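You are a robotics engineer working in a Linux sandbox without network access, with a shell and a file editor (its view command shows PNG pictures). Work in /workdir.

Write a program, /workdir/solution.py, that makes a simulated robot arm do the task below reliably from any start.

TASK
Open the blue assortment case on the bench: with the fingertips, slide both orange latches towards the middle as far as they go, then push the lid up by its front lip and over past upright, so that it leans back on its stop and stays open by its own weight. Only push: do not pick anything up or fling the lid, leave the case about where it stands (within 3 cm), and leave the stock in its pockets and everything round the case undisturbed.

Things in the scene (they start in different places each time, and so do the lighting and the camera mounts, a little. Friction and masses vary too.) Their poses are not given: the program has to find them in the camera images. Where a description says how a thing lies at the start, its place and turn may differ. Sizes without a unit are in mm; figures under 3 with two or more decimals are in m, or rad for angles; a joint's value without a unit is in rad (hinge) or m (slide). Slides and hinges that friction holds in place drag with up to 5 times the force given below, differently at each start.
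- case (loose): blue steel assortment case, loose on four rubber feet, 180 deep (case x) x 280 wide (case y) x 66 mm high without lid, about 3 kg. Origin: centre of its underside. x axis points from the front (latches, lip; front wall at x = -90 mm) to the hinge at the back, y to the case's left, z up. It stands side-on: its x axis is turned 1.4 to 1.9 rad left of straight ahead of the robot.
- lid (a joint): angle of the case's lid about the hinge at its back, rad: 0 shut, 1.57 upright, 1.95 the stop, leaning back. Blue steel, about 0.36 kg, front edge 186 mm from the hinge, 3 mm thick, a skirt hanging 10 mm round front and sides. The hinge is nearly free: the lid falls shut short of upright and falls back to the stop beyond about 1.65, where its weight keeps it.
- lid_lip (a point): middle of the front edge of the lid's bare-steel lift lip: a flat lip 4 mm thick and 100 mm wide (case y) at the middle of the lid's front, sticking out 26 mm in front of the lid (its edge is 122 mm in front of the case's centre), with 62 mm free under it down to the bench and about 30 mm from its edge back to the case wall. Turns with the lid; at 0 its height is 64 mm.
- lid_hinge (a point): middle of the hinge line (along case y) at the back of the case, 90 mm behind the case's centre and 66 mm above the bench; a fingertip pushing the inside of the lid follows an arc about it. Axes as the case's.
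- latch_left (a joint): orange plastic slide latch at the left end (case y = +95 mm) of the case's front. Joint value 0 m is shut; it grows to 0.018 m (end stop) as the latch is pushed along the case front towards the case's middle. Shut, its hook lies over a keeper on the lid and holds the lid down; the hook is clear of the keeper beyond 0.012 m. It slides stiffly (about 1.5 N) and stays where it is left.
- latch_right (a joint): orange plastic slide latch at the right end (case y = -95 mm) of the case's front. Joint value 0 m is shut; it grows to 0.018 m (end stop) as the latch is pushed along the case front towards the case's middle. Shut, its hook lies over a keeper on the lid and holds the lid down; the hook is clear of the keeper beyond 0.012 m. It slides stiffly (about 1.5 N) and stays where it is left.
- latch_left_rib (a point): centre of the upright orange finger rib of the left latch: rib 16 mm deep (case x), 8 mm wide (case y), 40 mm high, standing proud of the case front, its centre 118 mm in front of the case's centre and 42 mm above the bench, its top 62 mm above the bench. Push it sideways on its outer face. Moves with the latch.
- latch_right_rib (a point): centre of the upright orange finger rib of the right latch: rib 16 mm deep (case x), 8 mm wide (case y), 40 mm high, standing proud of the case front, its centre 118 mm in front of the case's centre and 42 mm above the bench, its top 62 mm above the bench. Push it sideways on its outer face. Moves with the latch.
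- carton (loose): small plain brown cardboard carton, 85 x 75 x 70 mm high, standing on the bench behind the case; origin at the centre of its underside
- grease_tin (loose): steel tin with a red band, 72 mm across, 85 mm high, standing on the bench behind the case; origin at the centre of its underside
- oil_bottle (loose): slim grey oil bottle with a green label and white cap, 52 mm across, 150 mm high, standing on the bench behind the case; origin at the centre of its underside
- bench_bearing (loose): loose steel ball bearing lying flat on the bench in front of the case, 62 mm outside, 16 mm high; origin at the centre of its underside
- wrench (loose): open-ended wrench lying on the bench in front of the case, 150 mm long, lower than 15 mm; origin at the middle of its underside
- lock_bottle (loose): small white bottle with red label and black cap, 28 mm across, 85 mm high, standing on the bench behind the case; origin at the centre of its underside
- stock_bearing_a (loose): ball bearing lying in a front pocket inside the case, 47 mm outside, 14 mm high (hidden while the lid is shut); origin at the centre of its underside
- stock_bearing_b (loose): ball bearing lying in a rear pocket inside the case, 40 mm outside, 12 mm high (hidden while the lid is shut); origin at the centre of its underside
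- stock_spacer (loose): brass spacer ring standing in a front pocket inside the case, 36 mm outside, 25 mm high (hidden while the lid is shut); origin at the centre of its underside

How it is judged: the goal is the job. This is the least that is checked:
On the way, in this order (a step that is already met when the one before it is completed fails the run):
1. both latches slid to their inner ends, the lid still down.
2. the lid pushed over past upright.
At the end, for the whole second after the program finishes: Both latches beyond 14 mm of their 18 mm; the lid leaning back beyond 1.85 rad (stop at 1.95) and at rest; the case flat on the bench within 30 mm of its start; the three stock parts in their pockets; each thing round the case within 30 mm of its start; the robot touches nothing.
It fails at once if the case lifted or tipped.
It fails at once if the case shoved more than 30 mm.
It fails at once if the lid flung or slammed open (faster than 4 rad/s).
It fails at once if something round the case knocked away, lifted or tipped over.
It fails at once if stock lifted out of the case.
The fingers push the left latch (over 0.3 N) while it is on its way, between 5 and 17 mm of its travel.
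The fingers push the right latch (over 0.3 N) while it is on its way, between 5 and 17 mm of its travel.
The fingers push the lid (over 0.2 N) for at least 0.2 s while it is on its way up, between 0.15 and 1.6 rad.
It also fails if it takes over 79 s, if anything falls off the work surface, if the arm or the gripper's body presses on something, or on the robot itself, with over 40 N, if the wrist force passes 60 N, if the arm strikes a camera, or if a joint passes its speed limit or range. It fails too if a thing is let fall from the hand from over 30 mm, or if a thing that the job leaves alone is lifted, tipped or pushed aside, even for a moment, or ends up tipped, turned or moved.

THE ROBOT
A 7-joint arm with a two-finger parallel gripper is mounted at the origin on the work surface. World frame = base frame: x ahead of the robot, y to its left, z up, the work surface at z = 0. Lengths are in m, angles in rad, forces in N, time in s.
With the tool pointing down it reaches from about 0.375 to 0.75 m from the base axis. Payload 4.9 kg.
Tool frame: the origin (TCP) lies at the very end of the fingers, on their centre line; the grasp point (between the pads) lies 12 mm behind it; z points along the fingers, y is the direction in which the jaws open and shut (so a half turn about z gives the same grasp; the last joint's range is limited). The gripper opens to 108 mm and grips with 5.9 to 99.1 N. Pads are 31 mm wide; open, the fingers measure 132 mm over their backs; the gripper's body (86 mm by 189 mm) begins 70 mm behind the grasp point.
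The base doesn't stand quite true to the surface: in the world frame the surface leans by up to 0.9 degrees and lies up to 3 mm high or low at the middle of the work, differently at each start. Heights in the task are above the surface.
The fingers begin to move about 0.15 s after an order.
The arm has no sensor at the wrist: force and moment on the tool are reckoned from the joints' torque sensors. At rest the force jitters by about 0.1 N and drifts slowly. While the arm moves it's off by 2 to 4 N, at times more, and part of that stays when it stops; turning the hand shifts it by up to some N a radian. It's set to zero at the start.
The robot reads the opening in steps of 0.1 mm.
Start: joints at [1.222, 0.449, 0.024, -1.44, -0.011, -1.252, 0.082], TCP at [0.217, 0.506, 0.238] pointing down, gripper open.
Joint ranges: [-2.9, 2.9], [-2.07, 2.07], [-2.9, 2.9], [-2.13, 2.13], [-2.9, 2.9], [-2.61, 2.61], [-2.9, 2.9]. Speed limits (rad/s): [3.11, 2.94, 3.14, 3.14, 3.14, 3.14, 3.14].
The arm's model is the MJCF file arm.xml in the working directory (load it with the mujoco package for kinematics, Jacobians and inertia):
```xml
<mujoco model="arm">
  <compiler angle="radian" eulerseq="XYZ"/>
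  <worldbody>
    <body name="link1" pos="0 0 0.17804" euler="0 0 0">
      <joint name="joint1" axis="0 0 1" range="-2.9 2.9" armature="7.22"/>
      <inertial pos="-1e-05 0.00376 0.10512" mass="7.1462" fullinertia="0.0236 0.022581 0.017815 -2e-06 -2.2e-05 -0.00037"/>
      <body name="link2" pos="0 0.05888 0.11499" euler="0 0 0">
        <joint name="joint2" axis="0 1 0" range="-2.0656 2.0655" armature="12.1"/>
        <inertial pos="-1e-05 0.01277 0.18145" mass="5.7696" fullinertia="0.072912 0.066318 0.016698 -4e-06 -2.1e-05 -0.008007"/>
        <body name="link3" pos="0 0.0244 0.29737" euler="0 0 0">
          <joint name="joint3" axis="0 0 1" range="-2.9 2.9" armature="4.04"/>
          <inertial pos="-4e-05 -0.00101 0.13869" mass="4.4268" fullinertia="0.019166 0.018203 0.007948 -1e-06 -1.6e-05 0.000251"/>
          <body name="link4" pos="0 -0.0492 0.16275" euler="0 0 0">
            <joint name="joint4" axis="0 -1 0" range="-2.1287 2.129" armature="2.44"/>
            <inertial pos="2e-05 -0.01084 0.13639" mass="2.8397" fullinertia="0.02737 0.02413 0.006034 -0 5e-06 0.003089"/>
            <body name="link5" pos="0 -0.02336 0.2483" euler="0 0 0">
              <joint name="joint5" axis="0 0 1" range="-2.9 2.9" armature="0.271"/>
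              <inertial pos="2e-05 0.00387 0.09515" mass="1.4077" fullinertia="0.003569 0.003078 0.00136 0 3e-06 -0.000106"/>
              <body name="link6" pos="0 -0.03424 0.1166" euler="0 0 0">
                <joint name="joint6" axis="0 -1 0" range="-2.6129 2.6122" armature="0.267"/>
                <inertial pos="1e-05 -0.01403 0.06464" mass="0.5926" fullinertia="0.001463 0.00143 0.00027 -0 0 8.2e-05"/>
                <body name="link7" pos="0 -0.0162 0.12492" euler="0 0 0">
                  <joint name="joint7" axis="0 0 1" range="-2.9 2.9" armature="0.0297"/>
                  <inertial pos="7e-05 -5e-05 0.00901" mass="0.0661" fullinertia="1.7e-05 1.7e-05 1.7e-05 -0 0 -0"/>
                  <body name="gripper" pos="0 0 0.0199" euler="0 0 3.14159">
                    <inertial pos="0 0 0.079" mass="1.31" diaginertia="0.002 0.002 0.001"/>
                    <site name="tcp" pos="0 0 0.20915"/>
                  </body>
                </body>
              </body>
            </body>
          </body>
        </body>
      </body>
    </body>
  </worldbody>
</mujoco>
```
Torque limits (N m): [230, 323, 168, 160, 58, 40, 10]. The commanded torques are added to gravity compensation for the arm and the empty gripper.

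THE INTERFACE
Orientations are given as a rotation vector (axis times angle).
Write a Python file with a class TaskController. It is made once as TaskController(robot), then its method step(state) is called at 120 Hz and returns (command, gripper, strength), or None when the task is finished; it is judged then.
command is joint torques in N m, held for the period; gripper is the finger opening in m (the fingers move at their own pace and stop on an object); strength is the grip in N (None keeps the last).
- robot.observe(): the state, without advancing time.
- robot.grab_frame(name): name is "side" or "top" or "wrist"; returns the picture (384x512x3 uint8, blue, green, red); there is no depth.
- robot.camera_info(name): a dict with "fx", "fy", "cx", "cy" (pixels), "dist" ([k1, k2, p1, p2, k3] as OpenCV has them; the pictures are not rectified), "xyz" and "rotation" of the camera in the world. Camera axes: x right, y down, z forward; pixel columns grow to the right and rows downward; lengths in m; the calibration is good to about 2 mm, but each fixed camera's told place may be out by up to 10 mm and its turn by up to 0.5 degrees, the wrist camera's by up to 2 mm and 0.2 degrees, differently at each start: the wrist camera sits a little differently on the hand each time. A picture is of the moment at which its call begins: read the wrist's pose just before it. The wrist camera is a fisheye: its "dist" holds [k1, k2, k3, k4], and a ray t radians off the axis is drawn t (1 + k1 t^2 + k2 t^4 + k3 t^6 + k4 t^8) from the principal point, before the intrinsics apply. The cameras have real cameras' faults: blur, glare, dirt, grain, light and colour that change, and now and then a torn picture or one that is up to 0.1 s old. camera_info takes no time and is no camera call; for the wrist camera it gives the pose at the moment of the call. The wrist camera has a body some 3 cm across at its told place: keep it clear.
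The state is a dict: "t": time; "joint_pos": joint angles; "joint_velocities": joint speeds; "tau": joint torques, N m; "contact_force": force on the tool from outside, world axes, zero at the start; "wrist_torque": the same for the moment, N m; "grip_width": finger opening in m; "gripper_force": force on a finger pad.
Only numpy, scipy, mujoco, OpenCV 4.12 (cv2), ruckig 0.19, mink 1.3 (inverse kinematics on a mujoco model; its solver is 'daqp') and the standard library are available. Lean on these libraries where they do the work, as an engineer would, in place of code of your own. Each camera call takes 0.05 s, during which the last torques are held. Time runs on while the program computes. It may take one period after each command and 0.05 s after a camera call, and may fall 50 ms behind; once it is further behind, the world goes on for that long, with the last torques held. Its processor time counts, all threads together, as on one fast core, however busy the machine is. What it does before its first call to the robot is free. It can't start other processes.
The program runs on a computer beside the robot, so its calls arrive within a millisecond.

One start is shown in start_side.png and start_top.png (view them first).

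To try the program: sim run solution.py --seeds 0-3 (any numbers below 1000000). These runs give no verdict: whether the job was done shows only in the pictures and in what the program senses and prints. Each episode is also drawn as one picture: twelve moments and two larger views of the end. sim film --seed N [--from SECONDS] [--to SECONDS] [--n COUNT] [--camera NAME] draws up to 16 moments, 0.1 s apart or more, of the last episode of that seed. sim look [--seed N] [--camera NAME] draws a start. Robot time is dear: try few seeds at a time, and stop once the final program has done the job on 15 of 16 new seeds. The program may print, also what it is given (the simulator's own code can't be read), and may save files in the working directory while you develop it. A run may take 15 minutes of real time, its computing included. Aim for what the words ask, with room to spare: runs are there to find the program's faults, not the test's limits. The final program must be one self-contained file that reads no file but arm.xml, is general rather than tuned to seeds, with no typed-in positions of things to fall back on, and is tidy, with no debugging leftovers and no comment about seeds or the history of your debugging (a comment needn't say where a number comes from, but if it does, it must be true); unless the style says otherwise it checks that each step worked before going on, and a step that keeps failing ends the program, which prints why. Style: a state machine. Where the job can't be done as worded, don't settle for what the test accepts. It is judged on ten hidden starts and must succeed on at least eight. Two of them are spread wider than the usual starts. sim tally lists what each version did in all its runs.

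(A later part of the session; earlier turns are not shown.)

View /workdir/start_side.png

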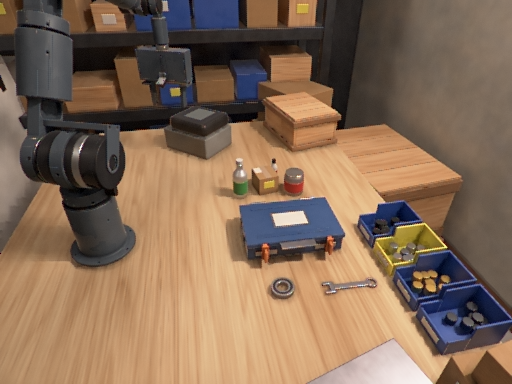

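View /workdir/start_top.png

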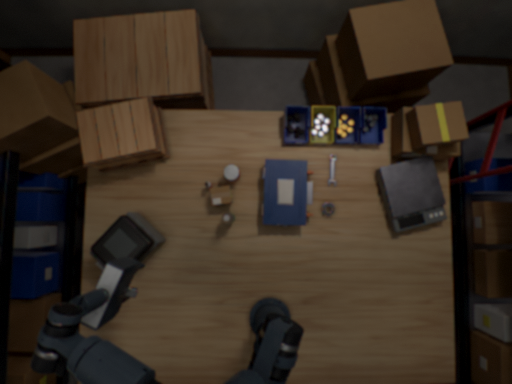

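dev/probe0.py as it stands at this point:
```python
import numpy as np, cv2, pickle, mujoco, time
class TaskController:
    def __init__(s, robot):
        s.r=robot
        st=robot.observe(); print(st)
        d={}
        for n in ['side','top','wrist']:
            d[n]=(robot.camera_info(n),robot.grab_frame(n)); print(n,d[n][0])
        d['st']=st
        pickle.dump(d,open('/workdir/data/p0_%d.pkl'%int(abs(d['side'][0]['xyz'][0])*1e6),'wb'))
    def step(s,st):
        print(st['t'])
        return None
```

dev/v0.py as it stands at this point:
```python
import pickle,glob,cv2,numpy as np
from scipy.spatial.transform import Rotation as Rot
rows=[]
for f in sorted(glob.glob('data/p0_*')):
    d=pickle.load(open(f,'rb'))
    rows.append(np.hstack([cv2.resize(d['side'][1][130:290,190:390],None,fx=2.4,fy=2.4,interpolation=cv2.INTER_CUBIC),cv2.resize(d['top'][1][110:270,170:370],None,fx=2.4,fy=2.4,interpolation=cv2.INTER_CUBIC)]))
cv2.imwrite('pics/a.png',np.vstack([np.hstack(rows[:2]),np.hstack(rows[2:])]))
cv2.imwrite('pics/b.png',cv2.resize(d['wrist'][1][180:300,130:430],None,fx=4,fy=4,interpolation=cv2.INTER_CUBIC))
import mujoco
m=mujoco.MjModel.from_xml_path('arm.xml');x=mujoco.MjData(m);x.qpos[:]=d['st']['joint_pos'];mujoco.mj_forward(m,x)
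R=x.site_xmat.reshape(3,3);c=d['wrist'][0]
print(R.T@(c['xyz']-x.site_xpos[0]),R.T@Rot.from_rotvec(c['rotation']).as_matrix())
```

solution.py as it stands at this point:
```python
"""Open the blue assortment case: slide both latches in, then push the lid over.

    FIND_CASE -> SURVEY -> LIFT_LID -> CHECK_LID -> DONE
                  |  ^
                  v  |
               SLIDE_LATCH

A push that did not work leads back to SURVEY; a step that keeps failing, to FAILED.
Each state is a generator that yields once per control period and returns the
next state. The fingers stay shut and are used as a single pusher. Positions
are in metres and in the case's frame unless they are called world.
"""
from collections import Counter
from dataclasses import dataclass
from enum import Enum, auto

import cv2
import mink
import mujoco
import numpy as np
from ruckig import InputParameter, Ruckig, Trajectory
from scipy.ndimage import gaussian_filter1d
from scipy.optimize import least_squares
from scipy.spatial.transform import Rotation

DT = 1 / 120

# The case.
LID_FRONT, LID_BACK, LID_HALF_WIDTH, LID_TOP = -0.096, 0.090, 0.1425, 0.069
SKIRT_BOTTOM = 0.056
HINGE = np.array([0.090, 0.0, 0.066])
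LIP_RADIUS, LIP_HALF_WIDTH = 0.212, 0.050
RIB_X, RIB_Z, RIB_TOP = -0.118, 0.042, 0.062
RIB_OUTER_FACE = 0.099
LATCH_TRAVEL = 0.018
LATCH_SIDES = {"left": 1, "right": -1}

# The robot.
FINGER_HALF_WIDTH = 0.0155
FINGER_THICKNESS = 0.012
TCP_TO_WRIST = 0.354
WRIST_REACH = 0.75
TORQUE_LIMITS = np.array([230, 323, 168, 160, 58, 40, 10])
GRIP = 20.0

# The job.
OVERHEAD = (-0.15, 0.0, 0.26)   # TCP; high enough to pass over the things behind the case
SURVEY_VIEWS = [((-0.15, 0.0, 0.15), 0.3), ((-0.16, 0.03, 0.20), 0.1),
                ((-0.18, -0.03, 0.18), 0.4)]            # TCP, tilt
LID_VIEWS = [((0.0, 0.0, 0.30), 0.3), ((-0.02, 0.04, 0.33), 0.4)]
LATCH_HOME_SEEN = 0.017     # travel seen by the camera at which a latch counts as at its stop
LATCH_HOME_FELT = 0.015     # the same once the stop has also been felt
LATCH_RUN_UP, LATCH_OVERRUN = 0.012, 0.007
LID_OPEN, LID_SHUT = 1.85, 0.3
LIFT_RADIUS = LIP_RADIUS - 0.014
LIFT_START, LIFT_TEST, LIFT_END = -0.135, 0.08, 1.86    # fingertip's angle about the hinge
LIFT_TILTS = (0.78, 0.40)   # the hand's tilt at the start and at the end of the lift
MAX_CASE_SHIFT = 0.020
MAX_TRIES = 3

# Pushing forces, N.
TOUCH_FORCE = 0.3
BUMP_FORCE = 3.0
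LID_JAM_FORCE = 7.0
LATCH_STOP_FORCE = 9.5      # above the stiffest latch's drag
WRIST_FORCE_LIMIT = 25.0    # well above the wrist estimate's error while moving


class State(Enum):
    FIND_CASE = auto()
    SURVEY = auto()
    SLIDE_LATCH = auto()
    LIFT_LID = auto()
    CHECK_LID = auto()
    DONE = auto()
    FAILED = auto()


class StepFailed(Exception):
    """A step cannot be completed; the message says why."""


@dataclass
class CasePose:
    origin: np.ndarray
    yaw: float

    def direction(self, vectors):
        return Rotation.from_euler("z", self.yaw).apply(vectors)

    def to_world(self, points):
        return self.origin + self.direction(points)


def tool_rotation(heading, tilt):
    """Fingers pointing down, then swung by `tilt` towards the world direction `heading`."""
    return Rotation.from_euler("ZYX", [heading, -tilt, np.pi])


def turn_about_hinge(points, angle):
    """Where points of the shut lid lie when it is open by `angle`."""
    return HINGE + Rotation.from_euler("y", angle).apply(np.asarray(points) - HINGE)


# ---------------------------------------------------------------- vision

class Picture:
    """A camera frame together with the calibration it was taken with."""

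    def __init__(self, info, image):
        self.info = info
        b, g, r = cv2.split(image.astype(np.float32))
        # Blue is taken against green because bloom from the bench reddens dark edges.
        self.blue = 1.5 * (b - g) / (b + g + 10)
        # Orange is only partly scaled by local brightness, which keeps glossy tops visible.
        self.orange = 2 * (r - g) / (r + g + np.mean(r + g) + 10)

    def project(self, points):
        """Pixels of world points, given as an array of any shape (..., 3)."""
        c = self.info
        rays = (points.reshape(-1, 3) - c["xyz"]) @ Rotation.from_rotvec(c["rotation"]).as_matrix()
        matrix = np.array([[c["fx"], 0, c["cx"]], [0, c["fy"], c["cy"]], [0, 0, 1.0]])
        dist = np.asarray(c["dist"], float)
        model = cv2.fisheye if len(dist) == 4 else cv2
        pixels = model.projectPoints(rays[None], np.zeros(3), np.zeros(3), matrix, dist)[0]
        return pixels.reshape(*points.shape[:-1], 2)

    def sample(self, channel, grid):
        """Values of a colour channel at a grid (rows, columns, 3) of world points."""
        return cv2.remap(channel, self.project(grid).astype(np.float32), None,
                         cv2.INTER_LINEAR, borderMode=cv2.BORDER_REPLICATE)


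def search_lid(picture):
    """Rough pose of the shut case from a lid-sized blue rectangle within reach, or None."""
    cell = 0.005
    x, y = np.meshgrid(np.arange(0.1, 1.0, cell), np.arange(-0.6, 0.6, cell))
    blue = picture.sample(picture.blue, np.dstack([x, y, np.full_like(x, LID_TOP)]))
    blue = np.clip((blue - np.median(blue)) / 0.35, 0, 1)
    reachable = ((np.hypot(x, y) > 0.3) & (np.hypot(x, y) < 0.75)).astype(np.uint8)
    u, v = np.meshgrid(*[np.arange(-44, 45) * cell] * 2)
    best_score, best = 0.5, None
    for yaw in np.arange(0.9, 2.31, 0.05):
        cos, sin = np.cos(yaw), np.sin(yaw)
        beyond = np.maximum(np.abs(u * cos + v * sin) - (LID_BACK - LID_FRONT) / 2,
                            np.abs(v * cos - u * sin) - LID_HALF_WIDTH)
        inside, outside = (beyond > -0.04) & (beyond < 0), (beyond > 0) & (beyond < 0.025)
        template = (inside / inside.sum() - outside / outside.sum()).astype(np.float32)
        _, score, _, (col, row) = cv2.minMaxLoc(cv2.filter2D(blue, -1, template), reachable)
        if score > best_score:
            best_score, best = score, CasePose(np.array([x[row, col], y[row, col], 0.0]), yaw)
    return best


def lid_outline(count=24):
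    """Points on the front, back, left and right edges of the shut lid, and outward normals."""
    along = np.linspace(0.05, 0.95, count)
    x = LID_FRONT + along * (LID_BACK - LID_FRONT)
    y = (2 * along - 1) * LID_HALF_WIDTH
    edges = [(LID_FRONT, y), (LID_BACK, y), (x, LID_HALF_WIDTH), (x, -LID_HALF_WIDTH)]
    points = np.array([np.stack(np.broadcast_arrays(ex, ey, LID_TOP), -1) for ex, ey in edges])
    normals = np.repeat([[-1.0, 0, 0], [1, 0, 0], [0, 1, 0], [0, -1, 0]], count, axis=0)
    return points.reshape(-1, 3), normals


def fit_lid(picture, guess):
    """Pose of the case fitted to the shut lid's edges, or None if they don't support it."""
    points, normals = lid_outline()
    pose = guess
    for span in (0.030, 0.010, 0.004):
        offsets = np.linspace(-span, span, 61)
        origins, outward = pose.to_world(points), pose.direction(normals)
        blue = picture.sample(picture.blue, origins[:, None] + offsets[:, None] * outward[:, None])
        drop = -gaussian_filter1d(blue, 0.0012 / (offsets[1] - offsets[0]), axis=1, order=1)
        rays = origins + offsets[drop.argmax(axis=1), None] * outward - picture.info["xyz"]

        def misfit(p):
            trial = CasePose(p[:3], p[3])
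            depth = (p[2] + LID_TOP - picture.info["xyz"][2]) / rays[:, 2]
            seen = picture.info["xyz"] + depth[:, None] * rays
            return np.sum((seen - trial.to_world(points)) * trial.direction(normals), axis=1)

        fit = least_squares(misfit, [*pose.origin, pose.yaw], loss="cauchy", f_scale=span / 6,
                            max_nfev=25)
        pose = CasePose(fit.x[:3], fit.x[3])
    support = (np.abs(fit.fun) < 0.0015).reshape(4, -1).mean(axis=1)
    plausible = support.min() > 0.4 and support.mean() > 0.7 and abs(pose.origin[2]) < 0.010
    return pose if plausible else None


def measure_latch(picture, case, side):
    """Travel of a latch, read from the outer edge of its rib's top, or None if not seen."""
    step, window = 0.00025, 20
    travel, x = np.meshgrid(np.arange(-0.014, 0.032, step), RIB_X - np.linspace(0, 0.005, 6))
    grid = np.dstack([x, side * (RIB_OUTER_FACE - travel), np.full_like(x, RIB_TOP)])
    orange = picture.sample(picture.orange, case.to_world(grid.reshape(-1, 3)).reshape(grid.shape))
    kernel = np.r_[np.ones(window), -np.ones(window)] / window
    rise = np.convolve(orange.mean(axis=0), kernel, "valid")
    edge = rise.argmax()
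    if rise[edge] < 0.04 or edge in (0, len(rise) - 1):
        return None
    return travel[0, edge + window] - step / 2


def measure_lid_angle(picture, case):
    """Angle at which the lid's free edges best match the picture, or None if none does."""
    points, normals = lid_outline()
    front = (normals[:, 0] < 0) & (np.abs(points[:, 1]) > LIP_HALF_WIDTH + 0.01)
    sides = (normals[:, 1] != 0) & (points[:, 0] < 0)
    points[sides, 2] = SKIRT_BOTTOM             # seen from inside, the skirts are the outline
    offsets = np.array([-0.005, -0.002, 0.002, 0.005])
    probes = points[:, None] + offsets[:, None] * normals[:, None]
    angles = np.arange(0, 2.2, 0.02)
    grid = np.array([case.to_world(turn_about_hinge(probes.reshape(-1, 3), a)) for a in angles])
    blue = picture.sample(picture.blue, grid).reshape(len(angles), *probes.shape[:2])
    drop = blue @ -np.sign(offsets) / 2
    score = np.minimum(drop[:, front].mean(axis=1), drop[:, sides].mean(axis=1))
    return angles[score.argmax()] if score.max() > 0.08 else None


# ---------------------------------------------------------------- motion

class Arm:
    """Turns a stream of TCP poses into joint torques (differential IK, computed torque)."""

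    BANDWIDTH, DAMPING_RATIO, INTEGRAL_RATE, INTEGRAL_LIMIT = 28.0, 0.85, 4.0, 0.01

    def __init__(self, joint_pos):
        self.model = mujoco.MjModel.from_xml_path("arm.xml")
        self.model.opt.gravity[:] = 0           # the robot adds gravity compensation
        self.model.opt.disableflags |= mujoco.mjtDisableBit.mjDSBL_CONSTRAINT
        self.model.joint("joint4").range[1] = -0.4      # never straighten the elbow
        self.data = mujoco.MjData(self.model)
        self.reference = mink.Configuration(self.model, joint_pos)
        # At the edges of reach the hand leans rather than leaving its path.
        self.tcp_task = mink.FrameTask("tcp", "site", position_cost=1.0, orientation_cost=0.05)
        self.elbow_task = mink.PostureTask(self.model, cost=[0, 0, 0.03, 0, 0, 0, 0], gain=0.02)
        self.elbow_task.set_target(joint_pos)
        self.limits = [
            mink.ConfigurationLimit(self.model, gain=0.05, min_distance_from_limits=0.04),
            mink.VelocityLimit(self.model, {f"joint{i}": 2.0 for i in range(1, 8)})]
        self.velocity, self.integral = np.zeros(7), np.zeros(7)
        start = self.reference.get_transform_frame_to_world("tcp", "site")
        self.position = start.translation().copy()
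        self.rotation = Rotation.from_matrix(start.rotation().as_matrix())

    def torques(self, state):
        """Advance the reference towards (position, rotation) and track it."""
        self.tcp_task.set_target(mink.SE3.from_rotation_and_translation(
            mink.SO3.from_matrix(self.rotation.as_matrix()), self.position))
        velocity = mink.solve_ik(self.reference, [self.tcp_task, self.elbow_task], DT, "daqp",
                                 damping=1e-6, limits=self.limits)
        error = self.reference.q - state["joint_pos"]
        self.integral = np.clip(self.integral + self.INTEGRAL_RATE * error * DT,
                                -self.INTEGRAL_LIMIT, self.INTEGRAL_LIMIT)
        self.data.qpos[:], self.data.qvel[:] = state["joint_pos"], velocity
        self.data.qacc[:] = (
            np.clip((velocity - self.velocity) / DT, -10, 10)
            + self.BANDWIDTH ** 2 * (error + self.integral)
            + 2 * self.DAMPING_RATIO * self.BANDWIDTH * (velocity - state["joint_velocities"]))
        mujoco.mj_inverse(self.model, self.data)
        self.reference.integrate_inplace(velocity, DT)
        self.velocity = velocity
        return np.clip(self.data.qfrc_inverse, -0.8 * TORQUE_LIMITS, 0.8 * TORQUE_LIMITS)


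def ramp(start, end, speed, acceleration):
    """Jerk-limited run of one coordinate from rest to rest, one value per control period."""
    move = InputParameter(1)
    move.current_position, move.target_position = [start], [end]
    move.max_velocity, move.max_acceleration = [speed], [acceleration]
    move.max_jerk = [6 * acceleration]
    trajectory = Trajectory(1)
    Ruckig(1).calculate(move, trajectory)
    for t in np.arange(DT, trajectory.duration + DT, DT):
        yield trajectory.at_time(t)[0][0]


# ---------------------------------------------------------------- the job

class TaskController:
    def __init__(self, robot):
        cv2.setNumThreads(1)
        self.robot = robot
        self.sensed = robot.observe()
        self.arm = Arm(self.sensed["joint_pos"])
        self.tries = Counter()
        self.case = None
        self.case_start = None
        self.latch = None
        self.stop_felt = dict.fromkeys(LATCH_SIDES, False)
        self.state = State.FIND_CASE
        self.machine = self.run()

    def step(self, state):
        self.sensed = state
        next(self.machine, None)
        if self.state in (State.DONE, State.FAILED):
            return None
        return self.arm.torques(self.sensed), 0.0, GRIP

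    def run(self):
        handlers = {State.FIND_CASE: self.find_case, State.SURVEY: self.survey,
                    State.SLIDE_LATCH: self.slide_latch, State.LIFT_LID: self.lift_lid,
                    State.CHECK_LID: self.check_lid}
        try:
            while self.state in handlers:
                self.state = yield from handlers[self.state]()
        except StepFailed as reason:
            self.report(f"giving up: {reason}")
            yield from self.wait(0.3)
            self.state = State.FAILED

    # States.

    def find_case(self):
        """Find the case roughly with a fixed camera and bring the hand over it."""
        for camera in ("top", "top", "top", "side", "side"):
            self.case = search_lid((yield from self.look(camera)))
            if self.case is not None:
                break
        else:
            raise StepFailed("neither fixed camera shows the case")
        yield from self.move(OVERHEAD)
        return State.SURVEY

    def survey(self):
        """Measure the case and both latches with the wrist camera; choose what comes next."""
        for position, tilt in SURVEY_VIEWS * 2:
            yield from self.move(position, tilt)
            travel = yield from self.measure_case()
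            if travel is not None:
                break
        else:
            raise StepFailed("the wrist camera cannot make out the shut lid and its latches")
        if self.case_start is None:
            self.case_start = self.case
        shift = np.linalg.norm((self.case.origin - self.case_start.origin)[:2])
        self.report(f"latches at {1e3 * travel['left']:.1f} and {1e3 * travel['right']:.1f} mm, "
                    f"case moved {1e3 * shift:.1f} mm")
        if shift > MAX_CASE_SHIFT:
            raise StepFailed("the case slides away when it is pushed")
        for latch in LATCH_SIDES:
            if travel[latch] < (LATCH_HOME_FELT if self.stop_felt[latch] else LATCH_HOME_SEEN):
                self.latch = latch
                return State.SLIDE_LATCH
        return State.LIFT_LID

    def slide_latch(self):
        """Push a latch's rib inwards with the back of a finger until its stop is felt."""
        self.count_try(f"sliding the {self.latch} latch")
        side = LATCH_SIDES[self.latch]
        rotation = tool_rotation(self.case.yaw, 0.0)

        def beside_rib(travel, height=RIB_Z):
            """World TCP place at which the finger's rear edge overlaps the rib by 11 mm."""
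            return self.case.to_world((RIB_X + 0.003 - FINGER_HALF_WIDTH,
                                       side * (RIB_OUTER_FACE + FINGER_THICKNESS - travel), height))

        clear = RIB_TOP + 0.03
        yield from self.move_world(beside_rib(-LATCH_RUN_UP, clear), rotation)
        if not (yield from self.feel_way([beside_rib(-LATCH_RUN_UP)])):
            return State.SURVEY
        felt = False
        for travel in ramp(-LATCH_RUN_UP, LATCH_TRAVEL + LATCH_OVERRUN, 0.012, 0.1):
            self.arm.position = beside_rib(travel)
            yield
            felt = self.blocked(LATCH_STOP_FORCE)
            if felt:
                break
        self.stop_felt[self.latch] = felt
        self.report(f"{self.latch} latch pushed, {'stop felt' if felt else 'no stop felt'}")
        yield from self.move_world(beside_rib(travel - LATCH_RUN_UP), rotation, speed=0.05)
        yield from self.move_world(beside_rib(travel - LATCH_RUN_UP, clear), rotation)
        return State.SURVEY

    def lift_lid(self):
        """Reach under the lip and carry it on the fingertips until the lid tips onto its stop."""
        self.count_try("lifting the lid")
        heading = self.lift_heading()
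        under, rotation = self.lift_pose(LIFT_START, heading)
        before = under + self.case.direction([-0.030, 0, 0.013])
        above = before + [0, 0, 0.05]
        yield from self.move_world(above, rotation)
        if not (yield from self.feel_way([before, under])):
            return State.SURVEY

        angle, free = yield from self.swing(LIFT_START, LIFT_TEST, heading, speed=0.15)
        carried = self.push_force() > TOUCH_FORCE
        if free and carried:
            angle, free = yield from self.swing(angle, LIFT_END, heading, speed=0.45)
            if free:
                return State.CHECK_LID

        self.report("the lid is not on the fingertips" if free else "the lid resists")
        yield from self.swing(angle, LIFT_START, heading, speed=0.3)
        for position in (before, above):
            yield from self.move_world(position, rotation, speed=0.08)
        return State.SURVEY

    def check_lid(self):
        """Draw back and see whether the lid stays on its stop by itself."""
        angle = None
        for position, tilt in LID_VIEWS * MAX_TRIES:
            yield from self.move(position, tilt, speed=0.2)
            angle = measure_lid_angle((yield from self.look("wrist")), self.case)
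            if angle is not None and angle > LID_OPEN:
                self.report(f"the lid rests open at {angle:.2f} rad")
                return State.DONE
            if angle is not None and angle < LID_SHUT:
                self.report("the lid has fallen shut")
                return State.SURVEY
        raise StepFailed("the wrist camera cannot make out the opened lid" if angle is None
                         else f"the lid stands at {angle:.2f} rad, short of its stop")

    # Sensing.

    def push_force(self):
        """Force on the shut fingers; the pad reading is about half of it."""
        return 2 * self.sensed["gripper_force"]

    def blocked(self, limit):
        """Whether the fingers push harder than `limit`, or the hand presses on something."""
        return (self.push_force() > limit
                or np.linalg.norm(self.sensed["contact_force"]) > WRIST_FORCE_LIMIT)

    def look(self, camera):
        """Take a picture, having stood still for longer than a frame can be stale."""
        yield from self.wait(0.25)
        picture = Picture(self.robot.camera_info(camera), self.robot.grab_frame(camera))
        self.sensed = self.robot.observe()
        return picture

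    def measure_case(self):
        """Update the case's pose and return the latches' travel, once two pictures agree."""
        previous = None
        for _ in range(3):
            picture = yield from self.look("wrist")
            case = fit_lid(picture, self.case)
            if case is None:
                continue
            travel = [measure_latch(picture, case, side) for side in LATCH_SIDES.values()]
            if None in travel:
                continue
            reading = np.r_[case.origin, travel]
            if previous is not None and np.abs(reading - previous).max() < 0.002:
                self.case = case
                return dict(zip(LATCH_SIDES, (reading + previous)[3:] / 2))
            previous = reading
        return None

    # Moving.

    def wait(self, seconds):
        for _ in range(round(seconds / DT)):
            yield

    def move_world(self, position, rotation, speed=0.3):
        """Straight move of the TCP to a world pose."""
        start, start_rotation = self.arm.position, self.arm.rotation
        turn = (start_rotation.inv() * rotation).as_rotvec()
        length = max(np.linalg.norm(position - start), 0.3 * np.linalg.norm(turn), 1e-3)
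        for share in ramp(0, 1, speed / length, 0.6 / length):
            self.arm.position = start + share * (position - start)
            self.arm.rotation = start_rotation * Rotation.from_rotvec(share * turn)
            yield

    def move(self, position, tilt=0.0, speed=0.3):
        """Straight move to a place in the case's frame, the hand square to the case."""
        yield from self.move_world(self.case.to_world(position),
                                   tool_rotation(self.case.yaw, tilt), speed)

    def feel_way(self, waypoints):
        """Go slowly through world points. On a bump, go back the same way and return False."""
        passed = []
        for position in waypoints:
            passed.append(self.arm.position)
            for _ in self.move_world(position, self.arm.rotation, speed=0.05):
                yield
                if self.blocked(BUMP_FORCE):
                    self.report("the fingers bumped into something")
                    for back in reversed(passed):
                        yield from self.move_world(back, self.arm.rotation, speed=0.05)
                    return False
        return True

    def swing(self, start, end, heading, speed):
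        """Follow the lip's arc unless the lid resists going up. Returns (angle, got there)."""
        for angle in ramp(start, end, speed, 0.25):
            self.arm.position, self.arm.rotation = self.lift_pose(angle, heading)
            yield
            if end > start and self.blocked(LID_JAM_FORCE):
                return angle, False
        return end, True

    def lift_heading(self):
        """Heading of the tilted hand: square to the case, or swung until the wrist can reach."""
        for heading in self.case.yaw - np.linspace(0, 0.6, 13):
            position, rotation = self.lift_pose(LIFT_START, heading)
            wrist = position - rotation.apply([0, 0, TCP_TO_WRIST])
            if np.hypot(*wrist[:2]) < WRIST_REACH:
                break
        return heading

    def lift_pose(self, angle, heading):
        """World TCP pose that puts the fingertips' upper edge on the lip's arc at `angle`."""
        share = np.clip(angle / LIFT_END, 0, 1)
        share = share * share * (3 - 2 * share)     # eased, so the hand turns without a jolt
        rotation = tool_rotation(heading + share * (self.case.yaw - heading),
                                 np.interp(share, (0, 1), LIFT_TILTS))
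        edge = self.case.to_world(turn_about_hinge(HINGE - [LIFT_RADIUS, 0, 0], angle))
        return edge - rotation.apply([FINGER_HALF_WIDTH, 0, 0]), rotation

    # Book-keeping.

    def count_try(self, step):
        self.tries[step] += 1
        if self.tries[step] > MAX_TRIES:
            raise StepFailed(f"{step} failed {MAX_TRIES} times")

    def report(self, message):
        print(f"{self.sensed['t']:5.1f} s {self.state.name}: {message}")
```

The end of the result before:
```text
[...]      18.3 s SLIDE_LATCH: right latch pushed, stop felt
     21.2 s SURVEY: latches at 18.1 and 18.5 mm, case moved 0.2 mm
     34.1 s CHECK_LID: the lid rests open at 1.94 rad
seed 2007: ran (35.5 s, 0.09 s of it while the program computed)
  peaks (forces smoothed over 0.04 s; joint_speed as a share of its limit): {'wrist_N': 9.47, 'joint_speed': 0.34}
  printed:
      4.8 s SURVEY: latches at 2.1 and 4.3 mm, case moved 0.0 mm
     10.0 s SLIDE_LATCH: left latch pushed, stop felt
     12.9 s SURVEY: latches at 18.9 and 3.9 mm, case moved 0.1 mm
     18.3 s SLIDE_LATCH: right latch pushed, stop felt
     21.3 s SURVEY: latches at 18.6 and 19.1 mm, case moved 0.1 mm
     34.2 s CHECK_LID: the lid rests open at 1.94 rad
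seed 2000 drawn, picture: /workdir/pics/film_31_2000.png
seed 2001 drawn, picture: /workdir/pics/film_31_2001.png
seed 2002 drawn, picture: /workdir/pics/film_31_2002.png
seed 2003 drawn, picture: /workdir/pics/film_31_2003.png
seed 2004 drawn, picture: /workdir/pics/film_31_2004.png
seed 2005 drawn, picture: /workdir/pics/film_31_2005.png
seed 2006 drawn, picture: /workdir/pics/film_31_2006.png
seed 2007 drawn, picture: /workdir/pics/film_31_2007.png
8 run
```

```bash
cd /workdir; mkdir -p old; mv data/p0_* old/; sim run dev/probe0.py --seeds 2002 >/dev/null; cat > dev/v6.py <<'E'
import sys,pickle,glob,inspect; sys.path.insert(0,'.')
from solution import *
exec(inspect.getsource(search_lid).replace('return best\n','return best.origin.round(3),round(best.yaw,2),round(best_score,2)\n').replace('0.5, None','0., None'))
for f in sorted(glob.glob('data/p0_*'))+sorted(glob.glob('old/p0_*')):
    d=pickle.load(open(f,'rb')); print(f,*[v for n in ('top','side') for v in search_lid(Picture(*d[n]))])
d=pickle.load(open(glob.glob('data/p0_*')[0],'rb'))
cv2.imwrite('pics/b.png',np.hstack([d['top'][1],cv2.cvtColor(np.clip(128+250*Picture(*d['top']).blue,0,255).astype(np.uint8),cv2.COLOR_GRAY2BGR),d['side'][1]]))
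E
python3 dev/v6.py
```

View /workdir/pics/b.png

```text
data/p0_306954.pkl [0.57 0.08 0.  ] 1.2 0.45 [0.565 0.08  0.   ] 1.2 0.64
old/p0_291774.pkl [0.535 0.01  0.   ] 1.45 0.82 [0.535 0.005 0.   ] 1.5 0.66
old/p0_317756.pkl [0.55  0.005 0.   ] 1.55 0.82 [0.55 0.02 0.  ] 1.5 0.46
old/p0_322785.pkl [ 0.54 -0.09  0.  ] 1.35 0.8 [ 0.53 -0.09  0.  ] 1.35 0.72
old/p0_331107.pkl [0.555 0.085 0.   ] 1.45 0.83 [0.56 0.06 0.  ] 1.4 0.72
```

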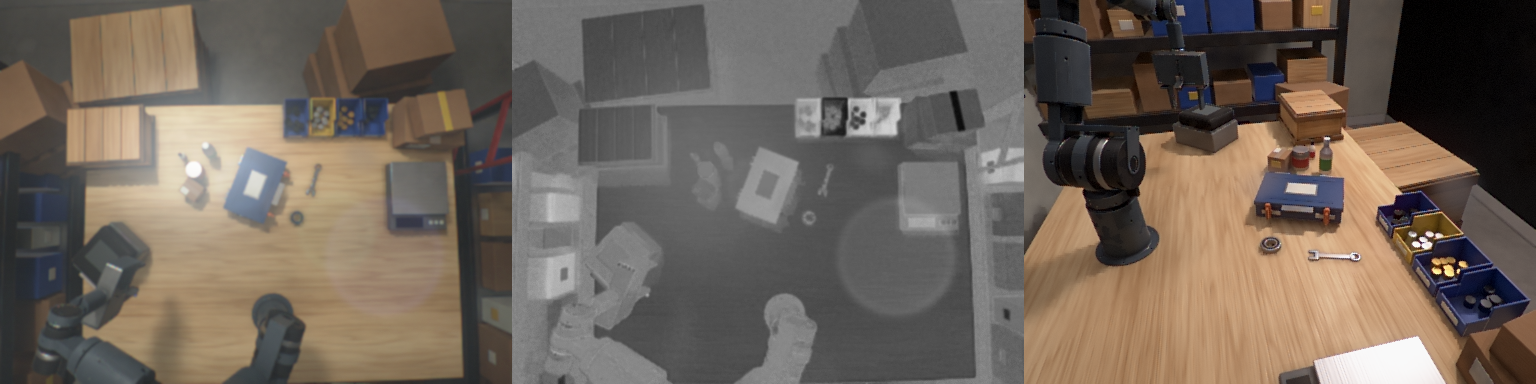

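```bash
cd /workdir; python3 - <<'E'
s=open('solution.py').read()
a='''    blue = np.clip((blue - np.median(blue)) / 0.35, 0, 1)
    reachable = ((np.hypot(x, y) > 0.3) & (np.hypot(x, y) < 0.75)).astype(np.uint8)
'''
b='''    reachable = ((np.hypot(x, y) > 0.3) & (np.hypot(x, y) < 0.75)).astype(np.uint8)
    bench = np.median(blue[reachable > 0])
    blue = np.clip((blue - bench) / 0.3, 0, 1)
'''
assert a in s
open('solution.py','w').write(s.replace(a,b))
E
cat > dev/v7.py <<'E'
import sys,pickle,glob,inspect; sys.path.insert(0,'.')
from solution import *
src=inspect.getsource(search_lid).replace('return best\n','return best.origin.round(3),round(best.yaw,2),round(best_score,2)\n').replace('0.5, None','0., None').replace('(picture):','(picture,ex=None):').replace('    u, v =','    if ex is not None: reachable[np.hypot(x-ex[0],y-ex[1])<.15]=0\n    u, v =')
exec(src)
P=[(n,Picture(*pickle.load(open(f,'rb'))[n])) for f in glob.glob('*/p0_*') for n in ('top','side')]+[('top',Picture(*pickle.load(open(f,'rb'))[0][0][1:3])) for f in glob.glob('data/r_*')]
for n,p in P:
    r=search_lid(p); print(n,*r,'| elsewhere',*search_lid(p,r[0]))
E
python3 dev/v7.py
```

```text
top [0.57 0.08 0.  ] 1.2 0.52 | elsewhere [ 0.495 -0.56   0.   ] 1.8 0.21
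side [0.565 0.08  0.   ] 1.2 0.61 | elsewhere [ 0.465 -0.585  0.   ] 1.45 0.23
top [0.535 0.01  0.   ] 1.45 0.79 | elsewhere [0.385 0.025 0.   ] 1.45 0.22
side [0.535 0.01  0.   ] 1.5 0.68 | elsewhere [0.385 0.02  0.   ] 1.5 0.16
top [0.55  0.005 0.   ] 1.55 0.81 | elsewhere [0.4  0.01 0.  ] 1.55 0.22
side [0.55 0.02 0.  ] 1.5 0.54 | elsewhere [ 0.74 -0.06  0.  ] 1.25 0.15
top [ 0.54 -0.09  0.  ] 1.35 0.79 | elsewhere [ 0.735 -0.13   0.   ] 1.4 0.28
side [ 0.53 -0.09  0.  ] 1.35 0.71 | elsewhere [ 0.725 -0.105  0.   ] 1.55 0.2
top [0.555 0.085 0.   ] 1.45 0.81 | elsewhere [ 0.525 -0.535  0.   ] 1.7 0.25
side [0.56 0.06 0.  ] 1.4 0.71 | elsewhere [ 0.54 -0.09  0.  ] 1.4 0.15
top [0.6  0.01 0.  ] 1.35 0.79 | elsewhere [ 0.745 -0.035  0.   ] 1.25 0.26
top [ 0.54 -0.09  0.  ] 1.35 0.79 | elsewhere [ 0.735 -0.13   0.   ] 1.4 0.27
top [0.55  0.005 0.   ] 1.55 0.8 | elsewhere [0.4  0.01 0.  ] 1.55 0.22
top [ 0.575 -0.06   0.   ] 1.4 0.78 | elsewhere [ 0.48  -0.575  0.   ] 1.55 0.32
top [0.525 0.075 0.   ] 1.75 0.74 | elsewhere [0.375 0.05  0.   ] 1.7 0.21
top [0.535 0.01  0.   ] 1.45 0.79 | elsewhere [0.385 0.025 0.   ] 1.45 0.22
top [0.545 0.09  0.   ] 1.45 0.78 | elsewhere [0.395 0.105 0.   ] 1.45 0.22
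top [ 0.565 -0.06   0.   ] 1.5 0.76 | elsewhere [ 0.745 -0.07   0.   ] 1.5 0.3
top [0.61  0.075 0.   ] 1.3 0.8 | elsewhere [ 0.515 -0.545  0.   ] 1.65 0.24
```

```bash
cd /workdir; sed -i 's/best_score, best = 0.5, None/best_score, best = 0.4, None/' solution.py; sim run solution.py --seeds 3000-3007 | grep -v drawn
```

```text
seed 3000: ran (35.84 s, 0.09 s of it while the program computed)
  peaks (forces smoothed over 0.04 s; joint_speed as a share of its limit): {'wrist_N': 11.94, 'joint_speed': 0.35}
  printed:
      5.2 s SURVEY: latches at 0.1 and 3.0 mm, case moved 0.0 mm
     10.3 s SLIDE_LATCH: left latch pushed, stop felt
     13.3 s SURVEY: latches at 17.6 and 2.9 mm, case moved 0.1 mm
     18.7 s SLIDE_LATCH: right latch pushed, stop felt
     21.6 s SURVEY: latches at 17.6 and 19.3 mm, case moved 0.1 mm
     34.5 s CHECK_LID: the lid rests open at 1.94 rad
seed 3001: ran (36.05 s, 0.1 s of it while the program computed)
  peaks (forces smoothed over 0.04 s; joint_speed as a share of its limit): {'wrist_N': 8.96, 'joint_speed': 0.37}
  printed:
      5.5 s SURVEY: latches at 2.8 and 1.1 mm, case moved 0.0 mm
     10.7 s SLIDE_LATCH: left latch pushed, stop felt
     13.7 s SURVEY: latches at 19.4 and 1.3 mm, case moved 0.0 mm
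     18.9 s SLIDE_LATCH: right latch pushed, stop felt
     21.8 s SURVEY: latches at 19.4 and 18.6 mm, case moved 0.1 mm
     34.8 s CHECK_LID: the lid rests open at 1.94 rad
seed 3002: ran (35.11 s, 0.08 s of it while the program computed)
  peaks (forces smoothed over 0.04 s; joint_speed as a share of its limit): {'wrist_N': 10.61, 'joint_speed': 0.3}
  printed:
      4.6 s SURVEY: latches at 0.4 and 2.1 mm, case moved 0.0 mm
      9.8 s SLIDE_LATCH: left latch pushed, stop felt
     12.7 s SURVEY: latches at 17.9 and 2.1 mm, case moved 0.0 mm
     17.9 s SLIDE_LATCH: right latch pushed, stop felt
     20.9 s SURVEY: latches at 17.9 and 19.3 mm, case moved 0.1 mm
     33.8 s CHECK_LID: the lid rests open at 1.94 rad
seed 3003: ran (35.24 s, 0.1 s of it while the program computed)
  peaks (forces smoothed over 0.04 s; joint_speed as a share of its limit): {'wrist_N': 8.66, 'joint_speed': 0.39}
  printed:
      4.8 s SURVEY: latches at 2.9 and 1.9 mm, case moved 0.0 mm
     10.1 s SLIDE_LATCH: left latch pushed, stop felt
     13.0 s SURVEY: latches at 18.4 and 1.9 mm, case moved 0.1 mm
     18.1 s SLIDE_LATCH: right latch pushed, stop felt
     21.0 s SURVEY: latches at 18.4 and 17.9 mm, case moved 0.1 mm
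     33.9 s CHECK_LID: the lid rests open at 1.96 rad
seed 3004: ran (35.46 s, 0.08 s of it while the program computed)
  peaks (forces smoothed over 0.04 s; joint_speed as a share of its limit): {'wrist_N': 10.06, 'joint_speed': 0.32}
  printed:
      4.9 s SURVEY: latches at 3.0 and 2.9 mm, case moved 0.0 mm
     10.1 s SLIDE_LATCH: left latch pushed, stop felt
     13.1 s SURVEY: latches at 18.4 and 2.6 mm, case moved 0.0 mm
     18.3 s SLIDE_LATCH: right latch pushed, stop felt
     21.2 s SURVEY: latches at 18.4 and 18.9 mm, case moved 0.1 mm
     34.2 s CHECK_LID: the lid rests open at 1.94 rad
seed 3005: ran (35.41 s, 0.09 s of it while the program computed)
  peaks (forces smoothed over 0.04 s; joint_speed as a share of its limit): {'wrist_N': 9.16, 'joint_speed': 0.31}
  printed:
      4.7 s SURVEY: latches at 2.6 and 1.0 mm, case moved 0.0 mm
     10.1 s SLIDE_LATCH: left latch pushed, stop felt
     13.0 s SURVEY: latches at 19.9 and 0.9 mm, case moved 0.2 mm
     18.2 s SLIDE_LATCH: right latch pushed, stop felt
     21.2 s SURVEY: latches at 19.9 and 18.9 mm, case moved 0.2 mm
     34.1 s CHECK_LID: the lid rests open at 1.94 rad
seed 3006: ran (35.85 s, 0.1 s of it while the program computed)
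  peaks (forces smoothed over 0.04 s; joint_speed as a share of its limit): {'wrist_N': 10.52, 'joint_speed': 0.31}
  printed:
      5.2 s SURVEY: latches at 3.0 and 1.1 mm, case moved 0.0 mm
     10.6 s SLIDE_LATCH: left latch pushed, stop felt
     13.5 s SURVEY: latches at 19.0 and 0.9 mm, case moved 0.1 mm
     18.7 s SLIDE_LATCH: right latch pushed, stop felt
     21.6 s SURVEY: latches at 18.9 and 18.8 mm, case moved 0.1 mm
     34.5 s CHECK_LID: the lid rests open at 1.94 rad
seed 3007: ran (35.43 s, 0.09 s of it while the program computed)
  peaks (forces smoothed over 0.04 s; joint_speed as a share of its limit): {'wrist_N': 9.37, 'joint_speed': 0.37}
  printed:
      4.8 s SURVEY: latches at 2.0 and 0.9 mm, case moved 0.0 mm
     10.1 s SLIDE_LATCH: left latch pushed, stop felt
     13.1 s SURVEY: latches at 18.6 and 1.1 mm, case moved 0.0 mm
     18.3 s SLIDE_LATCH: right latch pushed, stop felt
     21.2 s SURVEY: latches at 18.6 and 18.4 mm, case moved 0.0 mm
     34.1 s CHECK_LID: the lid rests open at 1.96 rad
8 run
```

```bash
cd /workdir; sim run solution.py --seeds 3008-3015 | grep -v -e drawn -e printed; python3 - <<'E'
import cv2,glob,numpy as np
fs=sorted(glob.glob('pics/film_*_30??.png'),key=lambda f:f[-8:]); print(len(fs))
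T=[]
for f in fs:
    im=cv2.imread(f)
    a=im[75:185,105:235]; b=im[450+75:450+185,900+105:900+235]; w=im[790:950,205:395]
    t=np.hstack([cv2.resize(x,(260,220),interpolation=cv2.INTER_CUBIC) for x in (a,b,w)]); cv2.putText(t,f[-8:-4],(3,15),0,.55,(0,255,255),2); T.append(t)
for k in (0,1): cv2.imwrite(f'pics/sum{k}.png',np.vstack([np.hstack(T[8*k+i:8*k+i+2]) for i in range(0,8,2)]))
E
sim tally
```

View /workdir/pics/sum0.png

View /workdir/pics/sum1.png

```text
seed 3008: ran (35.25 s, 0.11 s of it while the program computed)
  peaks (forces smoothed over 0.04 s; joint_speed as a share of its limit): {'wrist_N': 9.47, 'joint_speed': 0.33}
      4.5 s SURVEY: latches at 2.1 and 0.4 mm, case moved 0.0 mm
      9.8 s SLIDE_LATCH: left latch pushed, stop felt
     12.8 s SURVEY: latches at 18.9 and 0.4 mm, case moved 0.3 mm
     18.1 s SLIDE_LATCH: right latch pushed, stop felt
     21.0 s SURVEY: latches at 18.9 and 18.4 mm, case moved 0.3 mm
     34.0 s CHECK_LID: the lid rests open at 1.96 rad
seed 3009: ran (35.5 s, 0.1 s of it while the program computed)
  peaks (forces smoothed over 0.04 s; joint_speed as a share of its limit): {'wrist_N': 9.06, 'joint_speed': 0.29}
      5.0 s SURVEY: latches at 2.3 and 3.3 mm, case moved 0.0 mm
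     10.3 s SLIDE_LATCH: left latch pushed, stop felt
     13.3 s SURVEY: latches at 18.3 and 3.4 mm, case moved 0.1 mm
     18.3 s SLIDE_LATCH: right latch pushed, stop felt
     21.3 s SURVEY: latches at 18.3 and 17.9 mm, case moved 0.1 mm
     34.2 s CHECK_LID: the lid rests open at 1.94 rad
seed 3010: ran (35.6 s, 0.11 s of it while the program computed)
  peaks (forces smoothed over 0.04 s; joint_speed as a share of its limit): {'wrist_N': 9.82, 'joint_speed': 0.38}
      5.0 s SURVEY: latches at 2.8 and 2.1 mm, case moved 0.0 mm
     10.4 s SLIDE_LATCH: left latch pushed, stop felt
     13.3 s SURVEY: latches at 18.5 and 1.9 mm, case moved 0.1 mm
     18.4 s SLIDE_LATCH: right latch pushed, stop felt
     21.4 s SURVEY: latches at 18.3 and 18.4 mm, case moved 0.2 mm
     34.3 s CHECK_LID: the lid rests open at 1.96 rad
seed 3011: ran (35.54 s, 0.1 s of it while the program computed)
  peaks (forces smoothed over 0.04 s; joint_speed as a share of its limit): {'wrist_N': 10.07, 'joint_speed': 0.37}
      5.0 s SURVEY: latches at 3.1 and 1.6 mm, case moved 0.0 mm
     10.3 s SLIDE_LATCH: left latch pushed, stop felt
     13.2 s SURVEY: latches at 18.0 and 1.8 mm, case moved 0.2 mm
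     18.4 s SLIDE_LATCH: right latch pushed, stop felt
     21.3 s SURVEY: latches at 18.3 and 19.6 mm, case moved 0.2 mm
     34.2 s CHECK_LID: the lid rests open at 1.94 rad
seed 3012: ran (35.39 s, 0.07 s of it while the program computed)
  peaks (forces smoothed over 0.04 s; joint_speed as a share of its limit): {'wrist_N': 9.01, 'joint_speed': 0.27}
      4.8 s SURVEY: latches at 3.3 and 0.6 mm, case moved 0.0 mm
     10.2 s SLIDE_LATCH: left latch pushed, stop felt
     13.2 s SURVEY: latches at 19.4 and 0.6 mm, case moved 0.1 mm
     18.2 s SLIDE_LATCH: right latch pushed, stop felt
     21.2 s SURVEY: latches at 19.5 and 17.5 mm, case moved 0.1 mm
     34.1 s CHECK_LID: the lid rests open at 1.96 rad
seed 3013: ran (36.08 s, 0.08 s of it while the program computed)
  peaks (forces smoothed over 0.04 s; joint_speed as a share of its limit): {'wrist_N': 9.27, 'joint_speed': 0.36}
      5.4 s SURVEY: latches at 2.8 and 2.1 mm, case moved 0.0 mm
     11.0 s SLIDE_LATCH: left latch pushed, stop felt
     13.9 s SURVEY: latches at 19.6 and 2.1 mm, case moved 0.0 mm
     18.9 s SLIDE_LATCH: right latch pushed, stop felt
     21.9 s SURVEY: latches at 19.6 and 17.5 mm, case moved 0.1 mm
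     34.8 s CHECK_LID: the lid rests open at 1.94 rad
seed 3014: ran (35.44 s, 0.09 s of it while the program computed)
  peaks (forces smoothed over 0.04 s; joint_speed as a share of its limit): {'wrist_N': 9.7, 'joint_speed': 0.32}
      4.8 s SURVEY: latches at 2.1 and 0.9 mm, case moved 0.0 mm
     10.4 s SLIDE_LATCH: left latch pushed, stop felt
     13.3 s SURVEY: latches at 19.1 and 0.9 mm, case moved 0.2 mm
     18.3 s SLIDE_LATCH: right latch pushed, stop felt
     21.2 s SURVEY: latches at 19.4 and 17.6 mm, case moved 0.2 mm
     34.1 s CHECK_LID: the lid rests open at 1.96 rad
seed 3015: ran (35.91 s, 0.08 s of it while the program computed)
  peaks (forces smoothed over 0.04 s; joint_speed as a share of its limit): {'wrist_N': 9.63, 'joint_speed': 0.29}
      5.3 s SURVEY: latches at 3.9 and 4.1 mm, case moved 0.0 mm
     10.6 s SLIDE_LATCH: left latch pushed, stop felt
     13.5 s SURVEY: latches at 19.4 and 3.8 mm, case moved 0.0 mm
     18.7 s SLIDE_LATCH: right latch pushed, stop felt
     21.7 s SURVEY: latches at 19.4 and 18.6 mm, case moved 0.0 mm
     34.6 s CHECK_LID: the lid rests open at 1.94 rad
8 run
16
version 1, dev/probe0.py: 5 runs, on seeds 0-3,2002; peak wrist force 0 N, highest fall 0 mm, largest shift of a thing to be left alone 0 mm
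version 2, dev/probe1.py: 2 runs, on seeds 0,2; peak wrist force 1 N, highest fall 0 mm, largest shift of a thing to be left alone 0 mm
version 3, dev/logged.py: 2 runs, on seeds 0,2; peak wrist force 16 N, highest fall 0 mm, largest shift of a thing to be left alone 0 mm
version 4, dev/logged.py: 4 runs, on seeds 3-6; peak wrist force 12 N, highest fall 0 mm, largest shift of a thing to be left alone 0 mm
version 5, dev/fault.py: 1 runs, on seeds 7; peak wrist force 10 N, highest fall 0 mm, largest shift of a thing to be left alone 0 mm
version 6, solution.py: 8 runs, on seeds 1000-1007; peak wrist force 12 N, highest fall 0 mm, largest shift of a thing to be left alone 0 mm
version 7, dev/logged.py: 2 runs, on seeds 1002,1005; peak wrist force 9 N, highest fall 0 mm, largest shift of a thing to be left alone 0 mm
version 8, solution.py: 8 runs, on seeds 2000-2007; peak wrist force 11 N, highest fall 0 mm, largest shift of a thing to be left alone 0 mm
version 9, solution.py as it stands: 16 runs, on seeds 3000-3015; peak wrist force 12 N, highest fall 0 mm, largest shift of a thing to be left alone 0 mm
```

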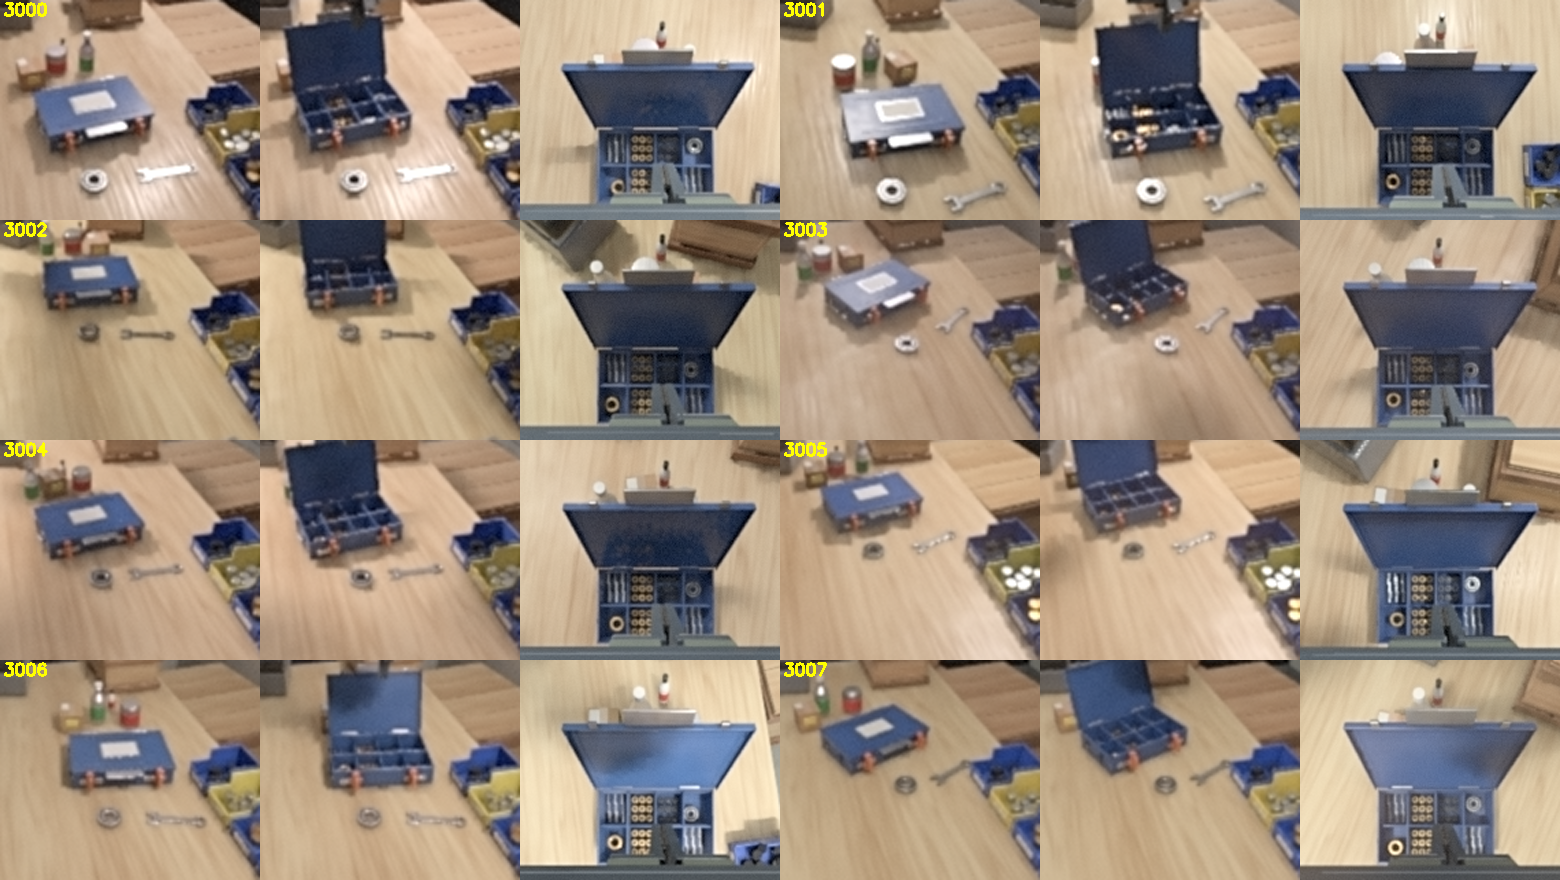

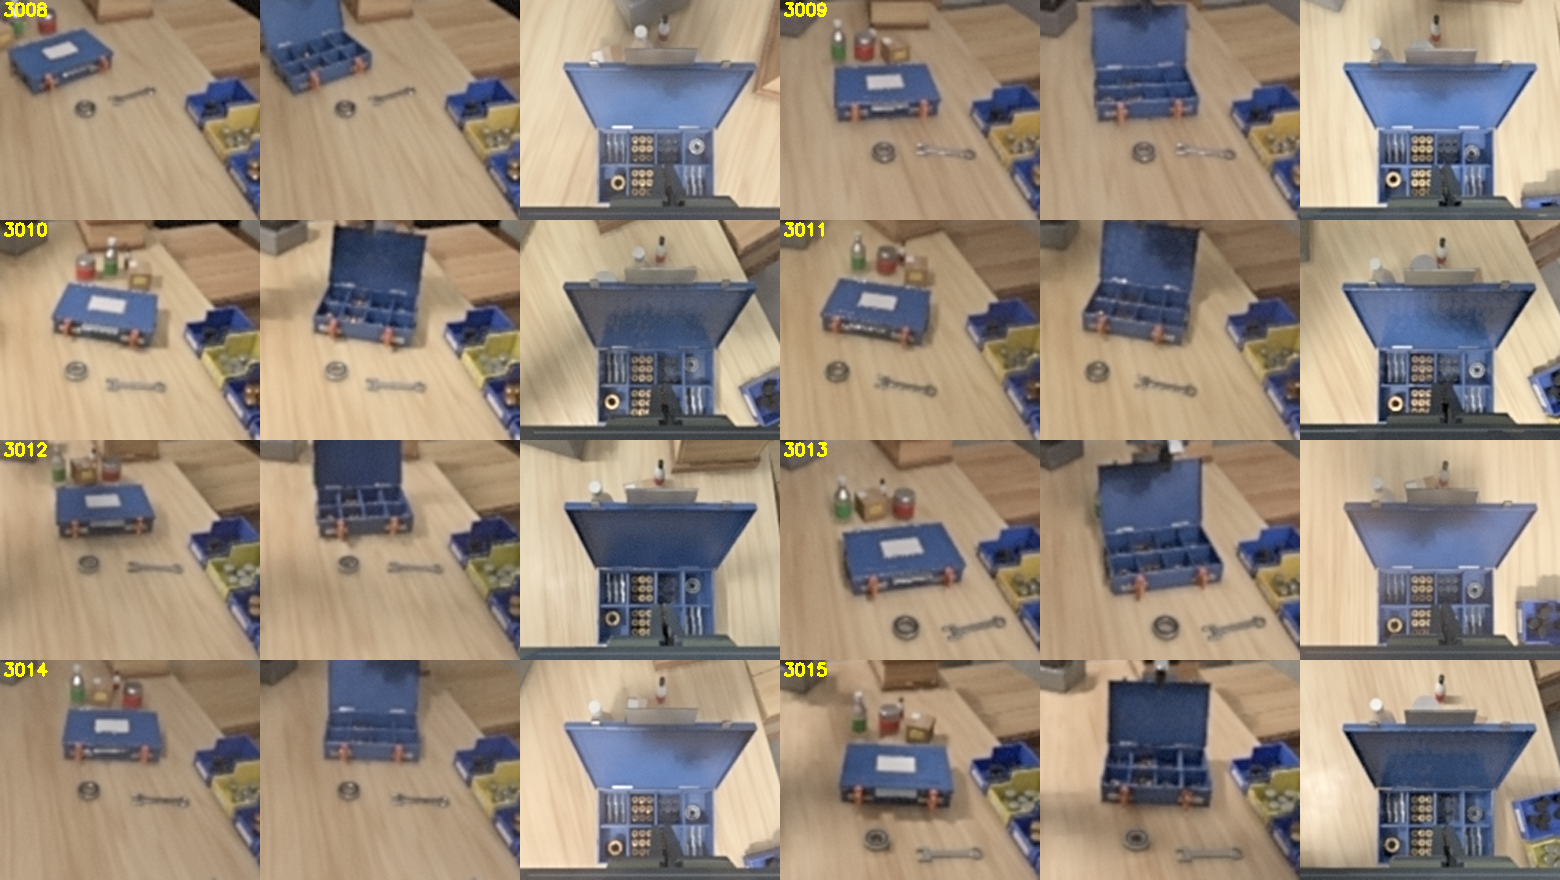

